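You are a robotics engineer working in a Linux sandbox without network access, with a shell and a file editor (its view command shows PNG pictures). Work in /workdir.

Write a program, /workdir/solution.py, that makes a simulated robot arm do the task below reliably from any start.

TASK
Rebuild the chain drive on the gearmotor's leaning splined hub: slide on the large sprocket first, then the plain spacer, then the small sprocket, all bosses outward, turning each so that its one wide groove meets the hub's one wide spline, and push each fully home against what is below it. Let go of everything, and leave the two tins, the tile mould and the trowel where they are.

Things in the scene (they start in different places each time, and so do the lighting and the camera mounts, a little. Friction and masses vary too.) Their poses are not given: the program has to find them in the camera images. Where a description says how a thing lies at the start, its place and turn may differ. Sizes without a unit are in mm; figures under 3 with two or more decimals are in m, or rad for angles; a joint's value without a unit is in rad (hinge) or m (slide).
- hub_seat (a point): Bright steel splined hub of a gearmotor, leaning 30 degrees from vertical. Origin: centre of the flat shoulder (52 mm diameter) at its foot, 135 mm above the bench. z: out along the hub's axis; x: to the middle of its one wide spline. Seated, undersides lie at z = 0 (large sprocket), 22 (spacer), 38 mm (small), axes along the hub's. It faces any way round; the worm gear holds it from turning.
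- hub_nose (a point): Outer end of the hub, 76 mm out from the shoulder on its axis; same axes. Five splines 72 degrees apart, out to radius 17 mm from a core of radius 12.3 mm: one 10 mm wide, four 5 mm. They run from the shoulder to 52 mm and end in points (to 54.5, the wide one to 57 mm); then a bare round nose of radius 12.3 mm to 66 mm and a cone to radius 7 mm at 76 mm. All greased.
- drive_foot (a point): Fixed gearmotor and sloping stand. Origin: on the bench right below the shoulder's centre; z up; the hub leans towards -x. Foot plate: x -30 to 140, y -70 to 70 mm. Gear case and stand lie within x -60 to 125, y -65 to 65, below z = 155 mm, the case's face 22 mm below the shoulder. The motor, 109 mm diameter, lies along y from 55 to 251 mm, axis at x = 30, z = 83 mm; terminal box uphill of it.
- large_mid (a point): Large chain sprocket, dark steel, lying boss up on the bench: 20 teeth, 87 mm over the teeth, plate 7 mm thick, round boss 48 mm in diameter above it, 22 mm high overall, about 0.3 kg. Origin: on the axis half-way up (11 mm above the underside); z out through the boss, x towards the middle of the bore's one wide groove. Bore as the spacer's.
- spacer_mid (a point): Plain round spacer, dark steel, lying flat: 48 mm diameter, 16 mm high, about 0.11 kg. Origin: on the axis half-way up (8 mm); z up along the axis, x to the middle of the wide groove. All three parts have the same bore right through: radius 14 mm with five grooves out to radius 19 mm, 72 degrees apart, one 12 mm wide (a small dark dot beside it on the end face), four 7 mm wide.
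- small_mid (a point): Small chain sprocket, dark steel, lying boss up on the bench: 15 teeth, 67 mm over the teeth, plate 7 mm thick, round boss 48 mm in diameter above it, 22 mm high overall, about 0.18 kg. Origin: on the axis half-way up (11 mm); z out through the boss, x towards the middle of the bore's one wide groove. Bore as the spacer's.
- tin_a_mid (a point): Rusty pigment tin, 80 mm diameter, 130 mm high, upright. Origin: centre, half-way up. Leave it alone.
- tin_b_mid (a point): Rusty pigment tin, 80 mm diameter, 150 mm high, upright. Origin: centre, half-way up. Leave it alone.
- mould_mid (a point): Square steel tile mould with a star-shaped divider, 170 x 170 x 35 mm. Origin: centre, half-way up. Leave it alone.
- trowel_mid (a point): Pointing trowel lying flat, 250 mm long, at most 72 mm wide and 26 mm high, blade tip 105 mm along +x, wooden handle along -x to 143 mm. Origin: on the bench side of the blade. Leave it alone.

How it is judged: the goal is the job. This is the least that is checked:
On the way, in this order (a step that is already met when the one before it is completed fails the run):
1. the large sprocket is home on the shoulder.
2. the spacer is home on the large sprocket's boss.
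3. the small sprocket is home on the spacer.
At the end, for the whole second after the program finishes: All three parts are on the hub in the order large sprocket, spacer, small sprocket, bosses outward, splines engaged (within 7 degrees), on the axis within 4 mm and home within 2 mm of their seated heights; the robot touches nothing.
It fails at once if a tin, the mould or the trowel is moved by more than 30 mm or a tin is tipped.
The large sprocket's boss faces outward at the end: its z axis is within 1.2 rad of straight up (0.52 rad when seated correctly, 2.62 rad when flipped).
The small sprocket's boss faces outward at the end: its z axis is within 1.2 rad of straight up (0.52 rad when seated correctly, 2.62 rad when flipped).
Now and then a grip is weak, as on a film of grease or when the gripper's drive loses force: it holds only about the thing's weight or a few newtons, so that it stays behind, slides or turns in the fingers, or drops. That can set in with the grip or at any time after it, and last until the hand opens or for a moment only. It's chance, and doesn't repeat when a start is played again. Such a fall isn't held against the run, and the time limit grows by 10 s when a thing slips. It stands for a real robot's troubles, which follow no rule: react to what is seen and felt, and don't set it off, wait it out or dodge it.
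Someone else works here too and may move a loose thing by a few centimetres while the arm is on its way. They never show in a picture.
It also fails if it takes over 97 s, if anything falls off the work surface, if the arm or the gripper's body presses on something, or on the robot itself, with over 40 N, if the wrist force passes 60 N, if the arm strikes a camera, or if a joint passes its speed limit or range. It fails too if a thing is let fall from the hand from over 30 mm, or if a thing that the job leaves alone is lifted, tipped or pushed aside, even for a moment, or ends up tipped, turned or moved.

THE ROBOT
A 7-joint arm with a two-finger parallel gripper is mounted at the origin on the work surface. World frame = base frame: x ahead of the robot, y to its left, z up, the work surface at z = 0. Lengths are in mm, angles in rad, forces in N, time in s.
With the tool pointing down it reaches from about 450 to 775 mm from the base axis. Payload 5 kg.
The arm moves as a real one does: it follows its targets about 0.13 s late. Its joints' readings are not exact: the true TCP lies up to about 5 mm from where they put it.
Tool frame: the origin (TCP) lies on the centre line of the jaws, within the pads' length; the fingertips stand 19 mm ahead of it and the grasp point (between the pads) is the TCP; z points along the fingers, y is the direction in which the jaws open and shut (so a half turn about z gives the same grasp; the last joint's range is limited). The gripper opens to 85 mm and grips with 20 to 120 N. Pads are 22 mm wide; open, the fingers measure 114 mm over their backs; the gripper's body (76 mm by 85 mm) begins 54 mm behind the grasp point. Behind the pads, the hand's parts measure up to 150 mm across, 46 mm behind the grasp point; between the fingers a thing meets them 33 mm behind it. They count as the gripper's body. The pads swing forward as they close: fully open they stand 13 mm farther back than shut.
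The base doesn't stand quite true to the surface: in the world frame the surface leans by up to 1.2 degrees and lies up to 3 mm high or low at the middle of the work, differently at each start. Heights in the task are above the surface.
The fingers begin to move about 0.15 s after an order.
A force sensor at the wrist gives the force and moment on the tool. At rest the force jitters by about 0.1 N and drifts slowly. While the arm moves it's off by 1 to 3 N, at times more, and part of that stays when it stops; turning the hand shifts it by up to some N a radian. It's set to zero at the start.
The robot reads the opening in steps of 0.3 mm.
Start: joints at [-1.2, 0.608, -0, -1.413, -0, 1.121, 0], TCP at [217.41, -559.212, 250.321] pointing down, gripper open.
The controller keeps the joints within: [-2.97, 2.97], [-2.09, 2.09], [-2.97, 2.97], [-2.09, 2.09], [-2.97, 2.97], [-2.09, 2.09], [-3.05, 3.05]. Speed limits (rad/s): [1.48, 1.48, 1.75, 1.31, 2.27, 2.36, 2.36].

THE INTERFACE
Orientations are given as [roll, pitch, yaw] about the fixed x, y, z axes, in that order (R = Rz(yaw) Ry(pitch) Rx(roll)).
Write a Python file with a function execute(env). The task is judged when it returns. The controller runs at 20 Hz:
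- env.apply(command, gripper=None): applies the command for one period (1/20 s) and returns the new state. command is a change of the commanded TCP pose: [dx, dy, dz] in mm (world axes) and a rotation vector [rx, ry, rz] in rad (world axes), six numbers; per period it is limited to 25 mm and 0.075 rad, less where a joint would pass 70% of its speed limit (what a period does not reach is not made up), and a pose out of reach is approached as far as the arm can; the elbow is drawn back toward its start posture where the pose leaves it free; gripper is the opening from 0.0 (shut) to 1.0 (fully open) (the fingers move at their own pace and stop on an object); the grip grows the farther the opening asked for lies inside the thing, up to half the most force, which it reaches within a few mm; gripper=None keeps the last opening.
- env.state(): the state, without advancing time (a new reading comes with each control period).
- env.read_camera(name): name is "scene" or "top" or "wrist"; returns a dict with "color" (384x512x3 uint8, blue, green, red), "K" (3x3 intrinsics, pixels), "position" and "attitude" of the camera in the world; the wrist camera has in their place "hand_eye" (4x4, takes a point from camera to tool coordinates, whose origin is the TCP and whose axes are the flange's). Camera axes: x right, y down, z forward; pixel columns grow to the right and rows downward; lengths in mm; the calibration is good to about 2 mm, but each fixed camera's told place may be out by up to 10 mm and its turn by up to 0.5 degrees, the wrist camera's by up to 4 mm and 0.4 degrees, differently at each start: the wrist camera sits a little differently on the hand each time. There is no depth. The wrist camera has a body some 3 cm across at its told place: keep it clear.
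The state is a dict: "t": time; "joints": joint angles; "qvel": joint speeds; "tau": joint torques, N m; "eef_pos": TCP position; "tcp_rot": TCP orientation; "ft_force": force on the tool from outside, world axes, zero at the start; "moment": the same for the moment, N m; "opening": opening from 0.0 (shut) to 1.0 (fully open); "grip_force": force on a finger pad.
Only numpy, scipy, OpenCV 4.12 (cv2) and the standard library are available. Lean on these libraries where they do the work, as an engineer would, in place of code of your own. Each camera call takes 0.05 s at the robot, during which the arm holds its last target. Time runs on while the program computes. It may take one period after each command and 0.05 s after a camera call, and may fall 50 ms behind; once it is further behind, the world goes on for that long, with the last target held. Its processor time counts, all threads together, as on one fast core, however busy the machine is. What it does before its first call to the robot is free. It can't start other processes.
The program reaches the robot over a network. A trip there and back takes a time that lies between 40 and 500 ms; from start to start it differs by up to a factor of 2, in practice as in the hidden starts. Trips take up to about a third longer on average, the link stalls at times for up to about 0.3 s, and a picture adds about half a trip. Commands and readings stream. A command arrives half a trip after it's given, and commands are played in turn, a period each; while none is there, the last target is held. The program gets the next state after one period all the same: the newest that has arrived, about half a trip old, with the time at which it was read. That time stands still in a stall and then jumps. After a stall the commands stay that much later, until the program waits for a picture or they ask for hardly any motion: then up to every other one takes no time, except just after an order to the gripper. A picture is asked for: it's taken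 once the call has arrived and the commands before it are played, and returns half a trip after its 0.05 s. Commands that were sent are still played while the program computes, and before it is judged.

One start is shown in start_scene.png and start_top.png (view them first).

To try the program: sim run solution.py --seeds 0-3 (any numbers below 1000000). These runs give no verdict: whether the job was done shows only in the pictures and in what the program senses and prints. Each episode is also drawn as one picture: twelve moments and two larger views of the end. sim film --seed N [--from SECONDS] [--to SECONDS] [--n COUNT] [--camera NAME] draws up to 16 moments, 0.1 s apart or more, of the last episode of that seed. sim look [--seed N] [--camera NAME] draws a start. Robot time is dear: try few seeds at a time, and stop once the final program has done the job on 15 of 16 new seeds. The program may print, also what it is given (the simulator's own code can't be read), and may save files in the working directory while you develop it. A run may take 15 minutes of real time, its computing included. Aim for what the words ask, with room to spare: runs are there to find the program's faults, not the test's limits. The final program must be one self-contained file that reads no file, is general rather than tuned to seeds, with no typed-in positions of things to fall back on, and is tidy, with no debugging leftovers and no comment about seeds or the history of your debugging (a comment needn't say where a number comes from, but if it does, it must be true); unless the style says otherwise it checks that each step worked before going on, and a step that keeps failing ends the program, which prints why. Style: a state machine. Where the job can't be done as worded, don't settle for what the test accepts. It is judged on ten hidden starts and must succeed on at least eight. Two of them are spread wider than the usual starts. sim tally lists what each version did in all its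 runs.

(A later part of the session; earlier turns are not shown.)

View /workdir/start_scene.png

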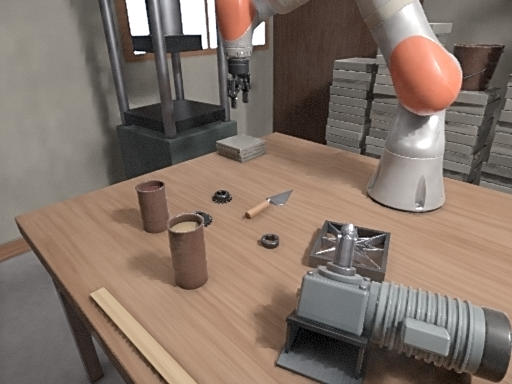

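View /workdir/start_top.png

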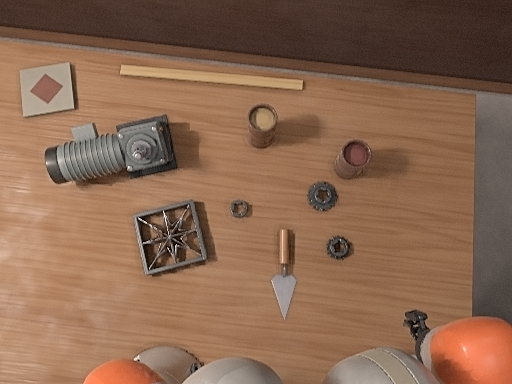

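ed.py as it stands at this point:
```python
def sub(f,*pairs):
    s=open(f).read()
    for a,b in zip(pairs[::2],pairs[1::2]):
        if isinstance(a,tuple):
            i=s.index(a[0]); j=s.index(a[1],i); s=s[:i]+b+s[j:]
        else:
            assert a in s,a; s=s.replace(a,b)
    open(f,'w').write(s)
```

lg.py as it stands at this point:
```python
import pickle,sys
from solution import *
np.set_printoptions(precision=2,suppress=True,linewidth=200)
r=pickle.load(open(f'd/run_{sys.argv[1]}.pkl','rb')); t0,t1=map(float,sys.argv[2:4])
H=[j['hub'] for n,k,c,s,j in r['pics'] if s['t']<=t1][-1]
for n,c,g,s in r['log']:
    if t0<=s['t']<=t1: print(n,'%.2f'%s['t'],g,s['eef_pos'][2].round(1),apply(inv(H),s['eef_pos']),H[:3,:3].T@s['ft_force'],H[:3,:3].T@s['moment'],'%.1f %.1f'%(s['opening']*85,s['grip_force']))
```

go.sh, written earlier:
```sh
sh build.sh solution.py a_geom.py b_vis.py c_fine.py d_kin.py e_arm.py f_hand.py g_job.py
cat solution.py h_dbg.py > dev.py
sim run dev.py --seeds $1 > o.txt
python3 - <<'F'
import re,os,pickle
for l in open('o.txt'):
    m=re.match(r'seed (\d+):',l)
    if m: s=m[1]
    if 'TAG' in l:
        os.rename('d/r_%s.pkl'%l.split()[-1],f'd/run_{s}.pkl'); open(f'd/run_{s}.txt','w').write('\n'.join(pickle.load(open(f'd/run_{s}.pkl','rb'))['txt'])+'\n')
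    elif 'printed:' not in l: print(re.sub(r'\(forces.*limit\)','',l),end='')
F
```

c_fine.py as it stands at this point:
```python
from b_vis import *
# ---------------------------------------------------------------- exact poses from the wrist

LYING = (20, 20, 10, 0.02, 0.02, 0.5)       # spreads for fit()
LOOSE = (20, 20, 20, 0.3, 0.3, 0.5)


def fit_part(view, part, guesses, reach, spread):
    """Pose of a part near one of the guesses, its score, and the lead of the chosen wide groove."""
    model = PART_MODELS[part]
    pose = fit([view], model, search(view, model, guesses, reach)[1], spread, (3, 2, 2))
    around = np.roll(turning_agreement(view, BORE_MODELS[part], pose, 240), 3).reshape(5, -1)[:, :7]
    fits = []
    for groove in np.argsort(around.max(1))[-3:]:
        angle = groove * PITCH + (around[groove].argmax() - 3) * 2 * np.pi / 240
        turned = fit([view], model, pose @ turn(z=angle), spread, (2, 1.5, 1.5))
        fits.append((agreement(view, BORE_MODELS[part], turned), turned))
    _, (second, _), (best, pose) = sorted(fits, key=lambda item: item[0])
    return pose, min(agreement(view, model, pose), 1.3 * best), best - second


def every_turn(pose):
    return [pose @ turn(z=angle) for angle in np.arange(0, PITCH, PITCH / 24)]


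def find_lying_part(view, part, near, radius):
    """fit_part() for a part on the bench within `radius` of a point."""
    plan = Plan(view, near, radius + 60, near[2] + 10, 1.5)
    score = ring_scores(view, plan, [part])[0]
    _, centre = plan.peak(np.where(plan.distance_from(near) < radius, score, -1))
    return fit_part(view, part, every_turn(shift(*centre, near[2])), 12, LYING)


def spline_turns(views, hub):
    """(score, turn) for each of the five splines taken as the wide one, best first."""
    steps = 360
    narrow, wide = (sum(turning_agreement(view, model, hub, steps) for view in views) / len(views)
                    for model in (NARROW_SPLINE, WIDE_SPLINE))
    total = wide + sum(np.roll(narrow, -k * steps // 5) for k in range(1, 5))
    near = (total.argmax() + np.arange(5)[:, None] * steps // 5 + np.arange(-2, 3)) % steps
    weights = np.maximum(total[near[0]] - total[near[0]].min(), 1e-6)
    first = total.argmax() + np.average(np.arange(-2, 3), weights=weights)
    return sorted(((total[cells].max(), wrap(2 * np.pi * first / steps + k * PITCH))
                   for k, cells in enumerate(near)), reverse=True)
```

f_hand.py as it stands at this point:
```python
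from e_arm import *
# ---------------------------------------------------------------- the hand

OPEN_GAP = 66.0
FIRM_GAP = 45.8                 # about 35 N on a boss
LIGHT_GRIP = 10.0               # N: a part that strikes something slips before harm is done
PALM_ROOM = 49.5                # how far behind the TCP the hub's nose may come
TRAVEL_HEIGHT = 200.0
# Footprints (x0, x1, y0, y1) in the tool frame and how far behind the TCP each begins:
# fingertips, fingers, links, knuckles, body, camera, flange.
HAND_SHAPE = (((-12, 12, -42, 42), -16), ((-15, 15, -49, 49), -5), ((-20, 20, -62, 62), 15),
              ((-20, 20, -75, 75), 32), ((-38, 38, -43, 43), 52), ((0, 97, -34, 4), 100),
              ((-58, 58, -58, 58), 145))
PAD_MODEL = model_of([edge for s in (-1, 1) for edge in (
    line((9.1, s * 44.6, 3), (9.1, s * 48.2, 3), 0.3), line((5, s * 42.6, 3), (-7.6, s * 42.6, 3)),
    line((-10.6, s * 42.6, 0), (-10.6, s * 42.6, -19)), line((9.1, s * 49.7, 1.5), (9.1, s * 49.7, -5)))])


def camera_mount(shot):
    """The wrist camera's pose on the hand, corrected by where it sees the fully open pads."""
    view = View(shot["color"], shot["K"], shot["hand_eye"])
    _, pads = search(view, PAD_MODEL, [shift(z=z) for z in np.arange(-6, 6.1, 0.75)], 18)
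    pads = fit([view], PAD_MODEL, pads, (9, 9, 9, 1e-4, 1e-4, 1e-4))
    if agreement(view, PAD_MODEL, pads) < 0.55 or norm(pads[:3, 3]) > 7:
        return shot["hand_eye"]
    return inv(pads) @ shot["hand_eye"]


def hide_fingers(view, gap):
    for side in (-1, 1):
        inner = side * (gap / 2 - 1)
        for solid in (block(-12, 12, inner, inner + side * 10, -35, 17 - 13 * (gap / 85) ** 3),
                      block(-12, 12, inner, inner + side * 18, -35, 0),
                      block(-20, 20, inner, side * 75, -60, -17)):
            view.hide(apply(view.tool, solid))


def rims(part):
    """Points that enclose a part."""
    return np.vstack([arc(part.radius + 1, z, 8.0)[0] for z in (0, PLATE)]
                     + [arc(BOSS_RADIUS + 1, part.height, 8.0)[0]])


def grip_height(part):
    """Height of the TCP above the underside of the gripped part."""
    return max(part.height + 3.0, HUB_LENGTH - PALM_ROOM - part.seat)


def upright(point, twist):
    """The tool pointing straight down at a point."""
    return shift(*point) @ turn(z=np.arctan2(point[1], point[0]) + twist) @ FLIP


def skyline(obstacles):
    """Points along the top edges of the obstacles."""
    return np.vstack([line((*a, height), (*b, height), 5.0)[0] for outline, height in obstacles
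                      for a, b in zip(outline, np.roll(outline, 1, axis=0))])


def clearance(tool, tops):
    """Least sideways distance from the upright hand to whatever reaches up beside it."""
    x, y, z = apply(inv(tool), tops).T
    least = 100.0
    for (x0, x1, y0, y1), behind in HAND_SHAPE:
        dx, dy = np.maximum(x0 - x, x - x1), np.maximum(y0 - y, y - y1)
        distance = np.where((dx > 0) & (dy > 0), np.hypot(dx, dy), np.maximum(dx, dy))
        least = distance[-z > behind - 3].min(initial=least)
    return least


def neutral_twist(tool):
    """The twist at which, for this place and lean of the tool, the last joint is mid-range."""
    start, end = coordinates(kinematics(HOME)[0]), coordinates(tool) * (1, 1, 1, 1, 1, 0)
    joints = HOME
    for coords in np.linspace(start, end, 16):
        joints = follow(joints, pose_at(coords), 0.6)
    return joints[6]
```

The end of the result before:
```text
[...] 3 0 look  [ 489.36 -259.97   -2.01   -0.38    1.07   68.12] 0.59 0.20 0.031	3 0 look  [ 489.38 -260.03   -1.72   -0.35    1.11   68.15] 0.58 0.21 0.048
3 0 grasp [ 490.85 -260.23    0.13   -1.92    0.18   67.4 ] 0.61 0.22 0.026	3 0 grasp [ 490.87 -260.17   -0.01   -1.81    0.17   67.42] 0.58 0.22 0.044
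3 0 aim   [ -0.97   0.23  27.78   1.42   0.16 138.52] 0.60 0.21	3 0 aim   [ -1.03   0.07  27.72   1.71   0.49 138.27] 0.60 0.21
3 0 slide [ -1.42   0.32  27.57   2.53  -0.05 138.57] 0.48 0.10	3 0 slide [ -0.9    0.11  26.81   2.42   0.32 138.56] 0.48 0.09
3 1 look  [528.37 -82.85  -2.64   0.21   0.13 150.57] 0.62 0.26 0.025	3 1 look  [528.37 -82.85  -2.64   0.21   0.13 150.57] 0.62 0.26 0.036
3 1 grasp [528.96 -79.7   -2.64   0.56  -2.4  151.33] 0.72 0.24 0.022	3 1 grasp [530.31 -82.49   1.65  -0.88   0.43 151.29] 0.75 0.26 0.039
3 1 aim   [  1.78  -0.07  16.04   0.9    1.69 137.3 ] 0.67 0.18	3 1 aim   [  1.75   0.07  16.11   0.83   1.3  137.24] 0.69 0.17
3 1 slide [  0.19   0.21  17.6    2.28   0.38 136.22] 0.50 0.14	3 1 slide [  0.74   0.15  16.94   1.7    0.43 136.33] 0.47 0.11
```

```bash
cd /workdir; python3 - <<'E'
from ed import sub
sub('c_fine.py',"    around = np.roll","""    sight = apply(pose, (0, 0, part.height)) - view.pose[:3, 3]
    depths = [shift(*sight * share) @ pose for share in (0, -0.012, 0.012, -0.025, 0.025)]
    pose = fit([view], model, search(view, model, depths, 2)[1], spread, (2, 1.5))
    around = np.roll""")
sub('f_hand.py',"part.height + 3.0","part.height + 3.5")
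E
sh go.sh 1-4;  grep -hE "advance c|advance e|find_on|refit_held" d/run_[1234].txt
```

```text
seed 1: ran (54.04 s, 1.54 s of it while the program computed)
  peaks : {'wrist_N': 32.1, 'joint_speed': 0.58}
    18.2 s, large sprocket: home
    37.3 s, spacer: home
    52.6 s, small sprocket: home
    All three parts are home.
seed 2: ran (53.61 s, 1.33 s of it while the program computed)
  peaks : {'wrist_N': 25.43, 'joint_speed': 0.59}; upsets: ['large was moved 19 mm at 7.5 s']
    21.5 s, large sprocket: home
    38.0 s, spacer: home
    52.2 s, small sprocket: home
    All three parts are home.
seed 3: ran (54.83 s, 1.48 s of it while the program computed)
  peaks : {'wrist_N': 28.89, 'joint_speed': 0.58}; upsets: ['large was moved 25 mm at 1.8 s']
    22.1 s, large sprocket: home
    36.6 s, spacer: home
    41.5 s, small sprocket: slipped out of the fingers
    53.4 s, small sprocket: home
    All three parts are home.
seed 4: ran (61.02 s, 1.54 s of it while the program computed)
  peaks : {'wrist_N': 26.94, 'joint_speed': 0.59}
    22.1 s, large sprocket: home
    39.8 s, spacer: home
    45.1 s, small sprocket: slipped out of the fingers
    59.6 s, small sprocket: home
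    All three parts are home.
seed 1 drawn, picture: /workdir/pics/film_33_1.png
seed 2 drawn, picture: /workdir/pics/film_33_2.png
seed 3 drawn, picture: /workdir/pics/film_33_3.png
seed 4 drawn, picture: /workdir/pics/film_33_4.png
4 run
11.23    refit_held True [-0.    0.13 25.73  1.32 -0.37 39.16] grip 31.7
13.83    refit_held True [-0.26  0.04 25.58  1.85 -0.07 39.03] grip 9.8
16.83    advance contact h 1.05 [-2.77  1.83 19.98] [ 0.05  0.61  0.24 -1.84  0.12  0.19  0.06]
18.24    find_on_hub None
29.27    refit_held True [ -0.26  -0.08  19.78   0.6    0.59 102.17] grip 12.6
33.40    refit_held True [ -1.09   0.09  20.91   1.24   1.18 102.55] grip 15.6
36.04    advance contact h 21.56 [-2.    1.35 23.49] [ 0.    0.59  0.29 -1.85 -0.    0.22 -0.94]
37.28    find_on_hub [-0.5   0.59 21.79 -0.24  0.62 -0.64]
46.46    refit_held True [ 0.85  0.27 24.72  0.05 -0.99 53.67] grip 34.3
48.88    refit_held True [ 0.81  0.28 24.44  0.12 -1.09 53.72] grip 9.7
51.18    advance contact h 38.41 [-0.63  1.   19.13] [-0.04  0.54  0.32 -1.86  0.06  0.28 -0.16]
52.62    find_on_hub [-0.36  0.05 39.35 -0.19 -0.24 -0.18]
13.92    refit_held True [ -0.63   0.59  27.59   1.32  -0.97 -77.29] grip 32.7
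16.44    refit_held True [ -1.     0.66  27.58   1.87  -0.94 -77.21] grip 10.2
20.05    advance contact h -1.51 [-3.09 -0.49 27.13] [ 0.24  0.51 -0.09 -2.01 -0.42  0.09  1.31]
21.46    find_on_hub [-1.01 -0.71 -0.07 -1.43 -0.15  1.81]
30.55    refit_held True [   0.24    0.38   19.17    0.38   -0.21 -104.24] grip 35.7
33.66    refit_held True [  -0.31    0.65   19.72    0.17   -0.88 -104.69] grip 9.6
36.56    advance contact h 20.46 [-2.65 -0.8  23.82] [ 0.31  0.48 -0.17 -2.01 -0.08  0.14  1.47]
38.02    find_on_hub [-1.12 -0.72 22.55 -0.65  0.05  0.78]
46.51    refit_held True [  0.49  -0.1   25.62  -0.17   0.85 105.81] grip 33.1
48.98    refit_held True [  1.15  -0.18  24.91  -1.39   1.09 106.21] grip 9.9
51.08    advance contact h 38.26 [-4.03 -0.92 15.36] [ 0.13  0.41  0.03 -2.03 -0.42  0.18 -1.92]
52.21    find_on_hub [-1.99 -0.09 39.23  0.06 -0.49 -0.18]
14.17    refit_held True [ -1.04   0.14  27.69   1.74   0.36 138.16] grip 31.1
17.15    refit_held True [ -2.55   0.21  29.23   2.9    0.05 137.64] grip 8.0
20.65    advance contact h -1.19 [-1.3   1.24 21.35] [-0.22  0.51  0.32 -2.07 -0.05  0.03 -0.13]
22.11    find_on_hub [-1.45 -0.21 -0.15 -0.85 -1.14 -0.66]
29.34    refit_held True [ -0.3    0.02  20.38   0.8    1.46 137.  ] grip 32.5
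31.62    refit_held True [  1.38  -0.12  17.93  -1.15   0.91 137.1 ] grip 12.4
35.27    advance contact h 18.42 [-1.82  2.48 18.84] [-0.17  0.46  0.26 -2.08  0.06  0.07 -0.2 ]
36.62    find_on_hub [-0.01  0.14 23.04 -1.69  0.49  0.22]
47.36    refit_held True [ 0.79 -0.37 25.75 -1.08  1.81 92.72] grip 32.6
49.58    refit_held True [ 1.38 -0.28 24.7  -1.74  1.83 93.2 ] grip 11.9
52.08    advance contact h 37.10 [-1.15  0.96 15.51] [-0.13  0.4   0.2  -2.06  0.25  0.2   0.39]
53.42    find_on_hub [-0.73 -0.93 39.05 -1.2   1.01  1.33]
14.10    refit_held True [ -0.28   0.16  27.4    0.66  -0.24 -62.25] grip 31.2
17.04    refit_held True [ -0.34   0.16  27.04   0.65  -0.31 -62.29] grip 9.8
20.65    advance contact h -0.92 [-2.94 -0.03 22.74] [ 0.35  0.63 -0.15 -1.79 -0.15  0.21  0.8 ]
22.15    find_on_hub [-0.57  0.14  1.06 -0.65  0.36 72.24]
31.77    refit_held True [ -0.16   0.13  20.49   0.53  -0.2  -73.  ] grip 32.2
34.89    refit_held True [  0.91  -0.17  18.95  -1.07   0.68 -72.82] grip 9.5
38.08    advance contact h 21.22 [-1.65 -0.92 15.91] [ 0.32  0.59 -0.12 -1.8  -0.21  0.24  1.02]
39.81    find_on_hub [-0.5  -0.02 22.31 -0.95  1.23 -0.01]
52.17    refit_held True [ 0.34  0.11 25.65  0.63 -0.42 55.04] grip 33.4
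55.00    refit_held True [ 1.07 -0.13 24.83 -0.85  0.24 55.58] grip 9.9
57.75    advance contact h 37.89 [-2.33  3.78 20.23] [ 0.27  0.54 -0.07 -1.81 -0.2   0.3  -1.25]
59.57    find_on_hub [-1.39  0.8  40.41  0.27  0.31 -1.24]
```

View /workdir/pics/film_33_3.png

```bash
cd /workdir; sed -n '/^18.24 == seek/,/^37/p' d/run_1.txt; python3 lg.py 1 24.5 32.5 | awk 'NR%4==0 || $3!="None"'|cut -c1-125; echo; python3 lg.py 3 41 41.6; echo; python3 lg.py 4 44.6 45.2; python3 lg.py 3 30 35.4 | awk 'NR%4==0'
```

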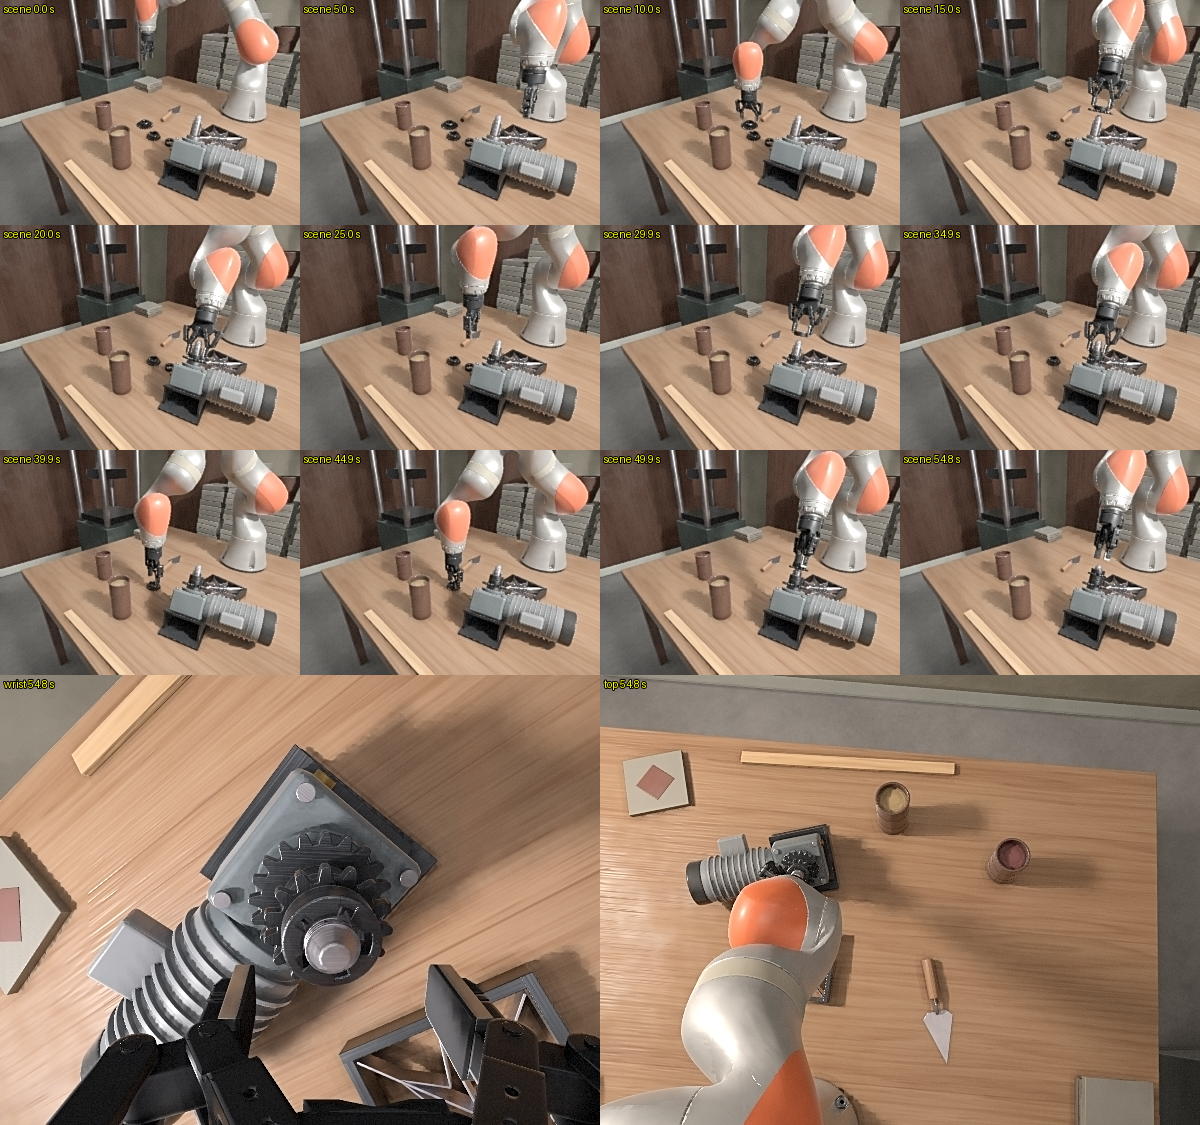

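```text
18.24 == seek 1
18.54 == look 1
20.69    fit_part [ 527.67 -413.96    4.64   -0.29   -0.78   76.34] sc 0.62 lead 0.22
20.69 == approach 1
20.76    plan_grasp [-2.5  16.41] [ 10.17 -13.96]
23.16 == grasp 1
23.62    fit_part [ 528.14 -414.96    4.74    0.95    0.71   76.49] sc 0.73 lead 0.27
24.82 == carry 1
28.68 == aim 1
29.27    fit_part [570.42 113.56 191.92 -23.83 -13.04 -39.62] sc 0.65 lead 0.13
29.27    refit_held True [ -0.26  -0.08  19.78   0.6    0.59 102.17] grip 12.6
29.27    refit_hub True [-0.06 -1.39  0.03  0.03  0.11  0.04] 0.69
29.77 == enter 1
33.17    advance arrived h 60.74 [ 0.26 -0.09 -0.05] [-0.1   0.5   0.39 -1.89 -0.09  0.28 -0.86]
33.17 == slide 1
33.40    fit_part [593.35 177.81 188.34 -23.53 -14.04 -39.52] sc 0.55 lead 0.17
33.40    refit_held True [ -1.09   0.09  20.91   1.24   1.18 102.55] grip 15.6
36.04    advance contact h 21.56 [-2.    1.35 23.49] [ 0.    0.59  0.29 -1.85 -0.    0.22 -0.94]
36.04    press True h 21.56 [-2.    1.35 23.49] [ 0.    0.59  0.29 -1.85 -0.    0.22 -0.94]
36.04 == release 1
36.84 == check 1
37.28    refit_hub True [ 0.09  0.56  1.14 -0.04 -0.12 -0.03] 0.58
grasp 24.52 0.5552941176470588 24.3 [-387.54 -482.95   92.79] [-0.56  1.26 -0.15] [ 0.   -0.01 -0.01] 59.1 0.0
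grasp 24.57 0.5470588235294118 24.3 [-387.57 -482.96   92.74] [-0.74  1.17  0.09] [-0.    0.01 -0.  ] 52.0 0.0
grasp 24.62 0.5388235294117647 24.2 [-387.58 -482.96   92.71] [-0.6   1.46  0.03] [-0.    0.   -0.01] 49.7 0.0
grasp 24.68 None 24.2 [-387.57 -482.98   92.7 ] [-0.74  0.46  0.67] [-0.16  0.11  0.08] 48.5 0.4
carry 24.88 None 24.6 [-387.38 -483.11   92.96] [3.3  3.38 9.22] [ 0.42  0.2  -0.26] 46.4 34.5
carry 25.07 None 28.9 [-385.36 -482.67   96.77] [-2.28  0.98 -2.94] [ 0.01  0.01 -0.01] 46.4 34.4
carry 25.27 None 79.6 [-360.29 -482.59  140.85] [-1.17  1.07 -2.62] [ 0.01  0.   -0.01] 47.6 12.6
carry 25.48 None 163.0 [-318.01 -482.15  212.8 ] [-0.47  0.17  2.09] [-0.04  0.05 -0.  ] 47.6 12.6
carry 25.67 None 212.0 [-282.63 -473.21  248.96] [-0.01 -0.26  2.17] [-0.05  0.07  0.  ] 47.6 12.6
carry 25.88 None 220.4 [-253.24 -452.56  241.84] [ 0.32  0.68 -0.8 ] [ 0.    0.06 -0.  ] 47.6 12.6
carry 26.07 None 221.2 [-228.49 -430.87  228.69] [ 0.51 -0.59 -0.49] [-0.   0.1 -0. ] 47.6 12.6
carry 26.27 None 221.9 [-204.04 -406.82  215.42] [-0.74 -1.08 -1.  ] [ 0.01  0.14 -0.01] 47.6 12.6
carry 26.48 None 222.5 [-180.12 -380.39  202.45] [-0.77  1.05 -1.75] [ 0.01  0.18 -0.01] 47.6 12.6
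carry 26.67 None 223.1 [-159.57 -354.93  191.31] [-1.04  0.47 -1.06] [ 0.    0.22 -0.  ] 47.6 12.6
carry 26.80 None 223.5 [-146.12 -336.62  184.04] [-1.16 -0.23  0.31] [-0.    0.25 -0.01] 47.6 12.6
carry 27.07 None 224.2 [-128.37 -310.19  174.56] [-1.2  -1.54  0.2 ] [-0.1   0.37  0.02] 47.6 12.6
carry 27.27 None 224.6 [-113.31 -285.08  166.38] [ 0.47 -0.11 -0.98] [0.02 0.32 0.  ] 47.6 12.6
carry 27.48 None 225.2 [ -97.49 -255.49  157.9 ] [-0.58  0.53 -1.05] [ 0.01  0.36 -0.  ] 47.6 12.6
carry 27.67 None 225.8 [ -83.75 -226.31  150.59] [ 0.75 -0.66 -0.48] [ 0.01  0.39 -0.  ] 47.6 12.6
carry 27.87 None 226.4 [ -71.06 -195.32  143.89] [-0.83  0.86 -0.98] [0.02 0.44 0.01] 47.6 12.6
carry 28.07 None 227.1 [ -59.62 -162.54  137.9 ] [ 0.89  0.84 -1.09] [0.02 0.48 0.01] 47.6 12.6
carry 28.27 None 227.7 [ -50.37 -130.75  133.13] [-0.66 -0.32 -0.61] [0.02 0.51 0.  ] 47.6 12.6
carry 28.48 None 228.3 [-42.8  -98.75 129.3 ] [ 1.07  0.57 -0.45] [0.03 0.55 0.01] 47.6 12.6
carry 28.68 None 227.4 [-37.68 -67.48 125.16] [ 0.29  2.09 -0.  ] [0.08 0.57 0.02] 47.6 12.6
aim 28.88 None 216.4 [-40.58 -48.65 114.09] [ 0.46  2.52 -0.66] [0.09 0.63 0.01] 47.6 12.6
aim 29.07 None 209.7 [-43.56 -45.56 108.05] [ 0.18  1.61 -0.85] [0.03 0.62 0.01] 47.6 12.6
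aim 29.48 None 209.7 [-42.81 -44.64 107.55] [-0.97  0.86 -0.78] [-0.05  0.69  0.01] 47.6 12.6
aim 29.68 None 217.0 [-25.82 -28.36 106.23] [-0.08  1.13 -1.49] [-0.02  0.67  0.02] 47.6 12.6
enter 29.82 0.5406290186307422 224.5 [ -8.96 -10.84 105.23] [ 0.75  2.8  -1.07] [0.08 0.57 0.01] 47.6 12.6
enter 29.88 None 226.6 [ -4.48  -5.93 105.01] [ 1.06  3.15 -0.7 ] [0.09 0.58 0.02] 47.6 12.6
enter 30.07 None 228.5 [ -0.32  -1.25 104.81] [-0.02  1.5  -0.26] [0.02 0.63 0.02] 47.6 12.6
enter 30.27 None 228.6 [ -0.12  -1.07 104.8 ] [-0.32  1.59 -0.44] [0.02 0.66 0.02] 47.6 12.6
enter 30.48 0.5424346655493789 228.6 [ -0.12  -1.06 104.8 ] [-0.01  1.76 -0.55] [0.   0.66 0.02] 47.6 12.6
enter 30.68 None 228.6 [ -0.11  -1.05 104.8 ] [-0.2   1.69 -0.65] [0.02 0.66 0.03] 47.6 12.6
enter 30.88 None 228.6 [ -0.11  -1.06 104.8 ] [-0.12  1.78 -0.63] [0.   0.65 0.01] 47.6 12.6
enter 31.07 None 228.6 [ -0.11  -1.06 104.8 ] [-0.15  1.78 -0.74] [0.   0.64 0.02] 47.6 12.6
enter 31.12 0.5442404816915832 228.6 [ -0.11  -1.05 104.8 ] [-0.19  1.72 -0.65] [0.01 0.65 0.03] 47.6 12.6
enter 31.27 None 228.6 [ -0.11  -1.06 104.8 ] [-0.32  1.43 -0.52] [0.01 0.65 0.01] 47.6 12.6
enter 31.48 None 228.6 [ -0.11  -1.05 104.8 ] [-0.15  1.69 -0.57] [0.01 0.64 0.02] 46.7 27.0
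enter 31.68 None 228.6 [ -0.11  -1.06 104.8 ] [-0.24  1.79 -0.65] [0.01 0.64 0.03] 46.7 27.0
enter 31.77 0.5559973362810059 228.6 [ -0.11  -1.06 104.8 ] [-0.21  1.76 -0.57] [0.02 0.65 0.03] 46.7 27.0
enter 31.88 None 228.6 [ -0.11  -1.06 104.8 ] [-0.47  1.77 -0.53] [0.02 0.63 0.03] 46.7 27.0
enter 32.08 None 228.6 [ -0.11  -1.05 104.8 ] [-0.31  1.91 -0.49] [0.02 0.65 0.02] 47.3 15.6
enter 32.27 None 228.5 [ -0.09  -1.06 104.73] [-0.33  1.72  0.12] [0.02 0.65 0.03] 47.3 15.6
enter 32.48 None 224.9 [ -0.09  -1.08 100.54] [-0.19  1.75 -0.32] [0.01 0.65 0.01] 47.3 15.6

grasp 41.05 None 27.4 [-141.68 -216.59  -43.3 ] [2.02 1.51 8.01] [ 0.26  0.34 -0.14] 47.6 12.4
grasp 41.09 None 27.5 [-141.64 -216.58  -43.25] [ 3.42  2.3  11.87] [ 0.4   0.53 -0.22] 47.0 22.2
carry 41.10 None 27.5 [-141.63 -216.57  -43.24] [ 3.23  2.03 11.36] [ 0.37  0.51 -0.22] 47.0 22.8
carry 41.19 None 27.6 [-141.56 -216.57  -43.15] [ 3.84  2.38 13.55] [ 0.46  0.64 -0.26] 46.4 34.5
carry 41.21 None 27.6 [-141.56 -216.58  -43.14] [ 3.85  2.41 13.51] [ 0.46  0.64 -0.26] 46.4 34.5
carry 41.29 None 27.9 [-141.48 -216.55  -42.91] [-2.18 -0.12 -3.03] [ 0.01 -0.   -0.02] 46.4 34.0
carry 41.33 None 29.4 [-140.8  -216.42  -41.51] [-1.87 -0.07 -2.78] [ 0.02 -0.01 -0.  ] 47.3 12.7
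carry 41.38 None 33.9 [-138.56 -216.38  -37.67] [-1.79 -0.06 -2.61] [ 0.04 -0.04 -0.05] 47.6 2.4
carry 41.44 None 43.2 [-133.68 -216.36  -29.69] [-3.37 -0.82 -1.81] [ 0.01  0.01 -0.  ] 46.1 0.0
carry 41.48 None 52.8 [-128.63 -216.38  -21.49] [-2.39 -0.62 -2.62] [ 0.    0.01 -0.01] 45.8 0.0
lost 41.53 None 67.7 [-120.79 -216.45   -8.81] [-2.49  1.43 -3.13] [ 0. -0. -0.] 45.8 0.0
lost 41.60 None 92.7 [-107.54 -216.6    12.38] [ 0.34  0.21 -2.01] [ 0.    0.01 -0.01] 45.8 0.0

carry 44.60 None 32.7 [-124.04 -175.29  -52.75] [ 4.17  0.5  12.72] [ 0.06  0.72 -0.03] 46.4 32.8
carry 44.63 None 32.7 [-124.03 -175.29  -52.75] [ 4.14  0.55 12.56] [ 0.04  0.7  -0.01] 46.4 32.9
carry 44.68 None 32.7 [-124.03 -175.29  -52.74] [ 4.25  0.66 12.51] [ 0.05  0.72 -0.02] 46.4 32.9
carry 44.74 None 32.7 [-124.05 -175.29  -52.7 ] [ 3.34  0.44 10.01] [ 0.03  0.59 -0.  ] 46.4 32.8
carry 44.80 None 33.7 [-123.67 -175.27  -51.77] [-1.86  0.11 -4.35] [-0.   -0.03  0.  ] 46.4 32.7
carry 44.85 None 37.1 [-122.16 -175.22  -48.76] [-3.01  0.53 -4.95] [ 0.   -0.    0.01] 46.4 32.7
carry 44.90 None 43.6 [-118.95 -175.19  -43.04] [-2.79  0.77 -5.02] [ 0.02 -0.01 -0.01] 46.4 32.7
carry 44.95 None 53.7 [-113.92 -175.17  -34.35] [-3.14  0.27 -5.77] [ 0.   -0.02 -0.  ] 46.4 32.7
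carry 44.98 None 62.4 [-109.53 -175.16  -26.83] [-2.    0.02 -5.28] [ 0.   -0.04  0.01] 46.4 32.5
carry 45.03 None 78.5 [-101.35 -175.13  -12.92] [-2.54  0.86 -4.74] [ 0.   -0.02 -0.01] 46.4 28.2
carry 45.09 None 101.1 [ -89.81 -175.09    6.53] [-1.06  0.2  -3.2 ] [ 0.01 -0.02  0.  ] 46.1 13.2
carry 45.11 None 108.1 [ -86.25 -175.09   12.5 ] [ 0.43  0.27 -1.53] [ 0.   -0.04  0.01] 45.8 0.0
lost 45.19 None 143.7 [ -68.11 -174.91   43.15] [1.4  0.31 1.6 ] [-0. -0. -0.] 45.8 0.0
enter 30.19 None 231.6 [  1.04   0.36 105.34] [-0.96 -0.29 -0.76] [ 0.01  0.61 -0.01] 47.3 12.3
enter 30.38 None 231.6 [  1.18   0.33 105.31] [-1.17 -0.29 -1.21] [ 0.01  0.61 -0.02] 47.3 12.3
enter 30.57 None 229.2 [  1.14   0.31 102.46] [-1.16 -0.39 -0.82] [ 0.02  0.62 -0.02] 47.3 12.3
enter 30.79 None 223.7 [ 1.03  0.36 96.16] [-0.75  0.34 -0.68] [ 0.02  0.63 -0.01] 47.3 12.3
enter 30.99 None 218.6 [ 0.96  0.37 90.17] [-0.97  0.24 -0.81] [ 0.02  0.62 -0.02] 47.3 12.3
enter 31.19 None 213.4 [ 0.86  0.4  84.17] [-0.98  0.31 -0.67] [ 0.03  0.64 -0.01] 47.3 12.3
slide 31.38 None 210.4 [ 0.76  0.43 80.65] [-1.03  0.12 -1.54] [ 0.03  0.66 -0.03] 47.3 12.3
slide 31.82 None 210.1 [ 0.77  0.41 80.33] [-1.19  0.3  -0.85] [ 0.08  0.66 -0.03] 47.3 12.4
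slide 32.02 None 208.4 [ 0.79  0.43 78.32] [-1.    0.73 -1.23] [ 0.11  0.68 -0.02] 47.3 12.4
slide 32.22 None 206.3 [ 0.69  0.47 75.93] [-1.28  0.47 -0.87] [ 0.14  0.68 -0.03] 47.3 12.4
slide 32.42 None 205.0 [ 0.68  0.47 74.45] [-1.57  0.46 -0.51] [ 0.16  0.7  -0.03] 47.3 12.4
slide 32.62 None 203.7 [ 0.64  0.49 72.92] [-1.5   0.31 -0.63] [ 0.19  0.71 -0.03] 47.3 12.4
slide 32.81 None 202.3 [ 0.62  0.5  71.33] [-1.25  1.2   0.52] [ 0.28  0.74 -0.03] 47.3 12.4
slide 33.01 None 196.9 [ 0.51  0.54 65.02] [-1.69  1.36 -0.07] [ 0.3   0.74 -0.02] 47.3 12.4
slide 33.21 None 190.3 [ 0.36  0.56 57.37] [-2.    1.21 -0.93] [ 0.22  0.78 -0.04] 47.3 12.4
slide 33.42 None 183.2 [ 0.2   0.57 49.16] [-1.21 -0.03 -0.91] [ 0.16  0.74 -0.03] 47.3 12.4
slide 33.62 None 180.4 [ 0.09  0.62 46.  ] [-1.65  0.98 -1.14] [ 0.26  0.77 -0.01] 47.3 12.4
slide 33.81 None 179.8 [ 0.1   0.62 45.26] [-1.43  1.36 -1.03] [ 0.31  0.77 -0.03] 47.3 12.4
slide 34.01 None 178.8 [ 0.08  0.63 44.11] [-1.58  1.3  -0.85] [ 0.29  0.78 -0.02] 47.3 12.4
slide 34.22 None 177.7 [ 0.05  0.62 42.86] [-1.15  1.19 -0.97] [ 0.3   0.78 -0.02] 47.3 12.4
slide 34.40 None 176.8 [ 0.02  0.63 41.76] [-1.48  1.34 -0.76] [ 0.31  0.77 -0.03] 47.3 12.4
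slide 34.62 None 175.7 [-0.01  0.63 40.55] [-1.47  1.11 -1.17] [ 0.27  0.78 -0.03] 47.3 12.4
slide 34.82 None 175.3 [-0.01  0.63 40.05] [-1.14  1.2  -0.96] [ 0.29  0.79 -0.03] 47.3 12.4
slide 35.02 None 174.8 [-0.02  0.64 39.43] [-1.41  0.99 -1.13] [ 0.3   0.78 -0.03] 47.3 12.4
slide 35.22 None 174.3 [-0.01  0.63 38.89] [-1.96  1.64  9.43] [ 0.35  0.92 -0.03] 47.3 13.1
```

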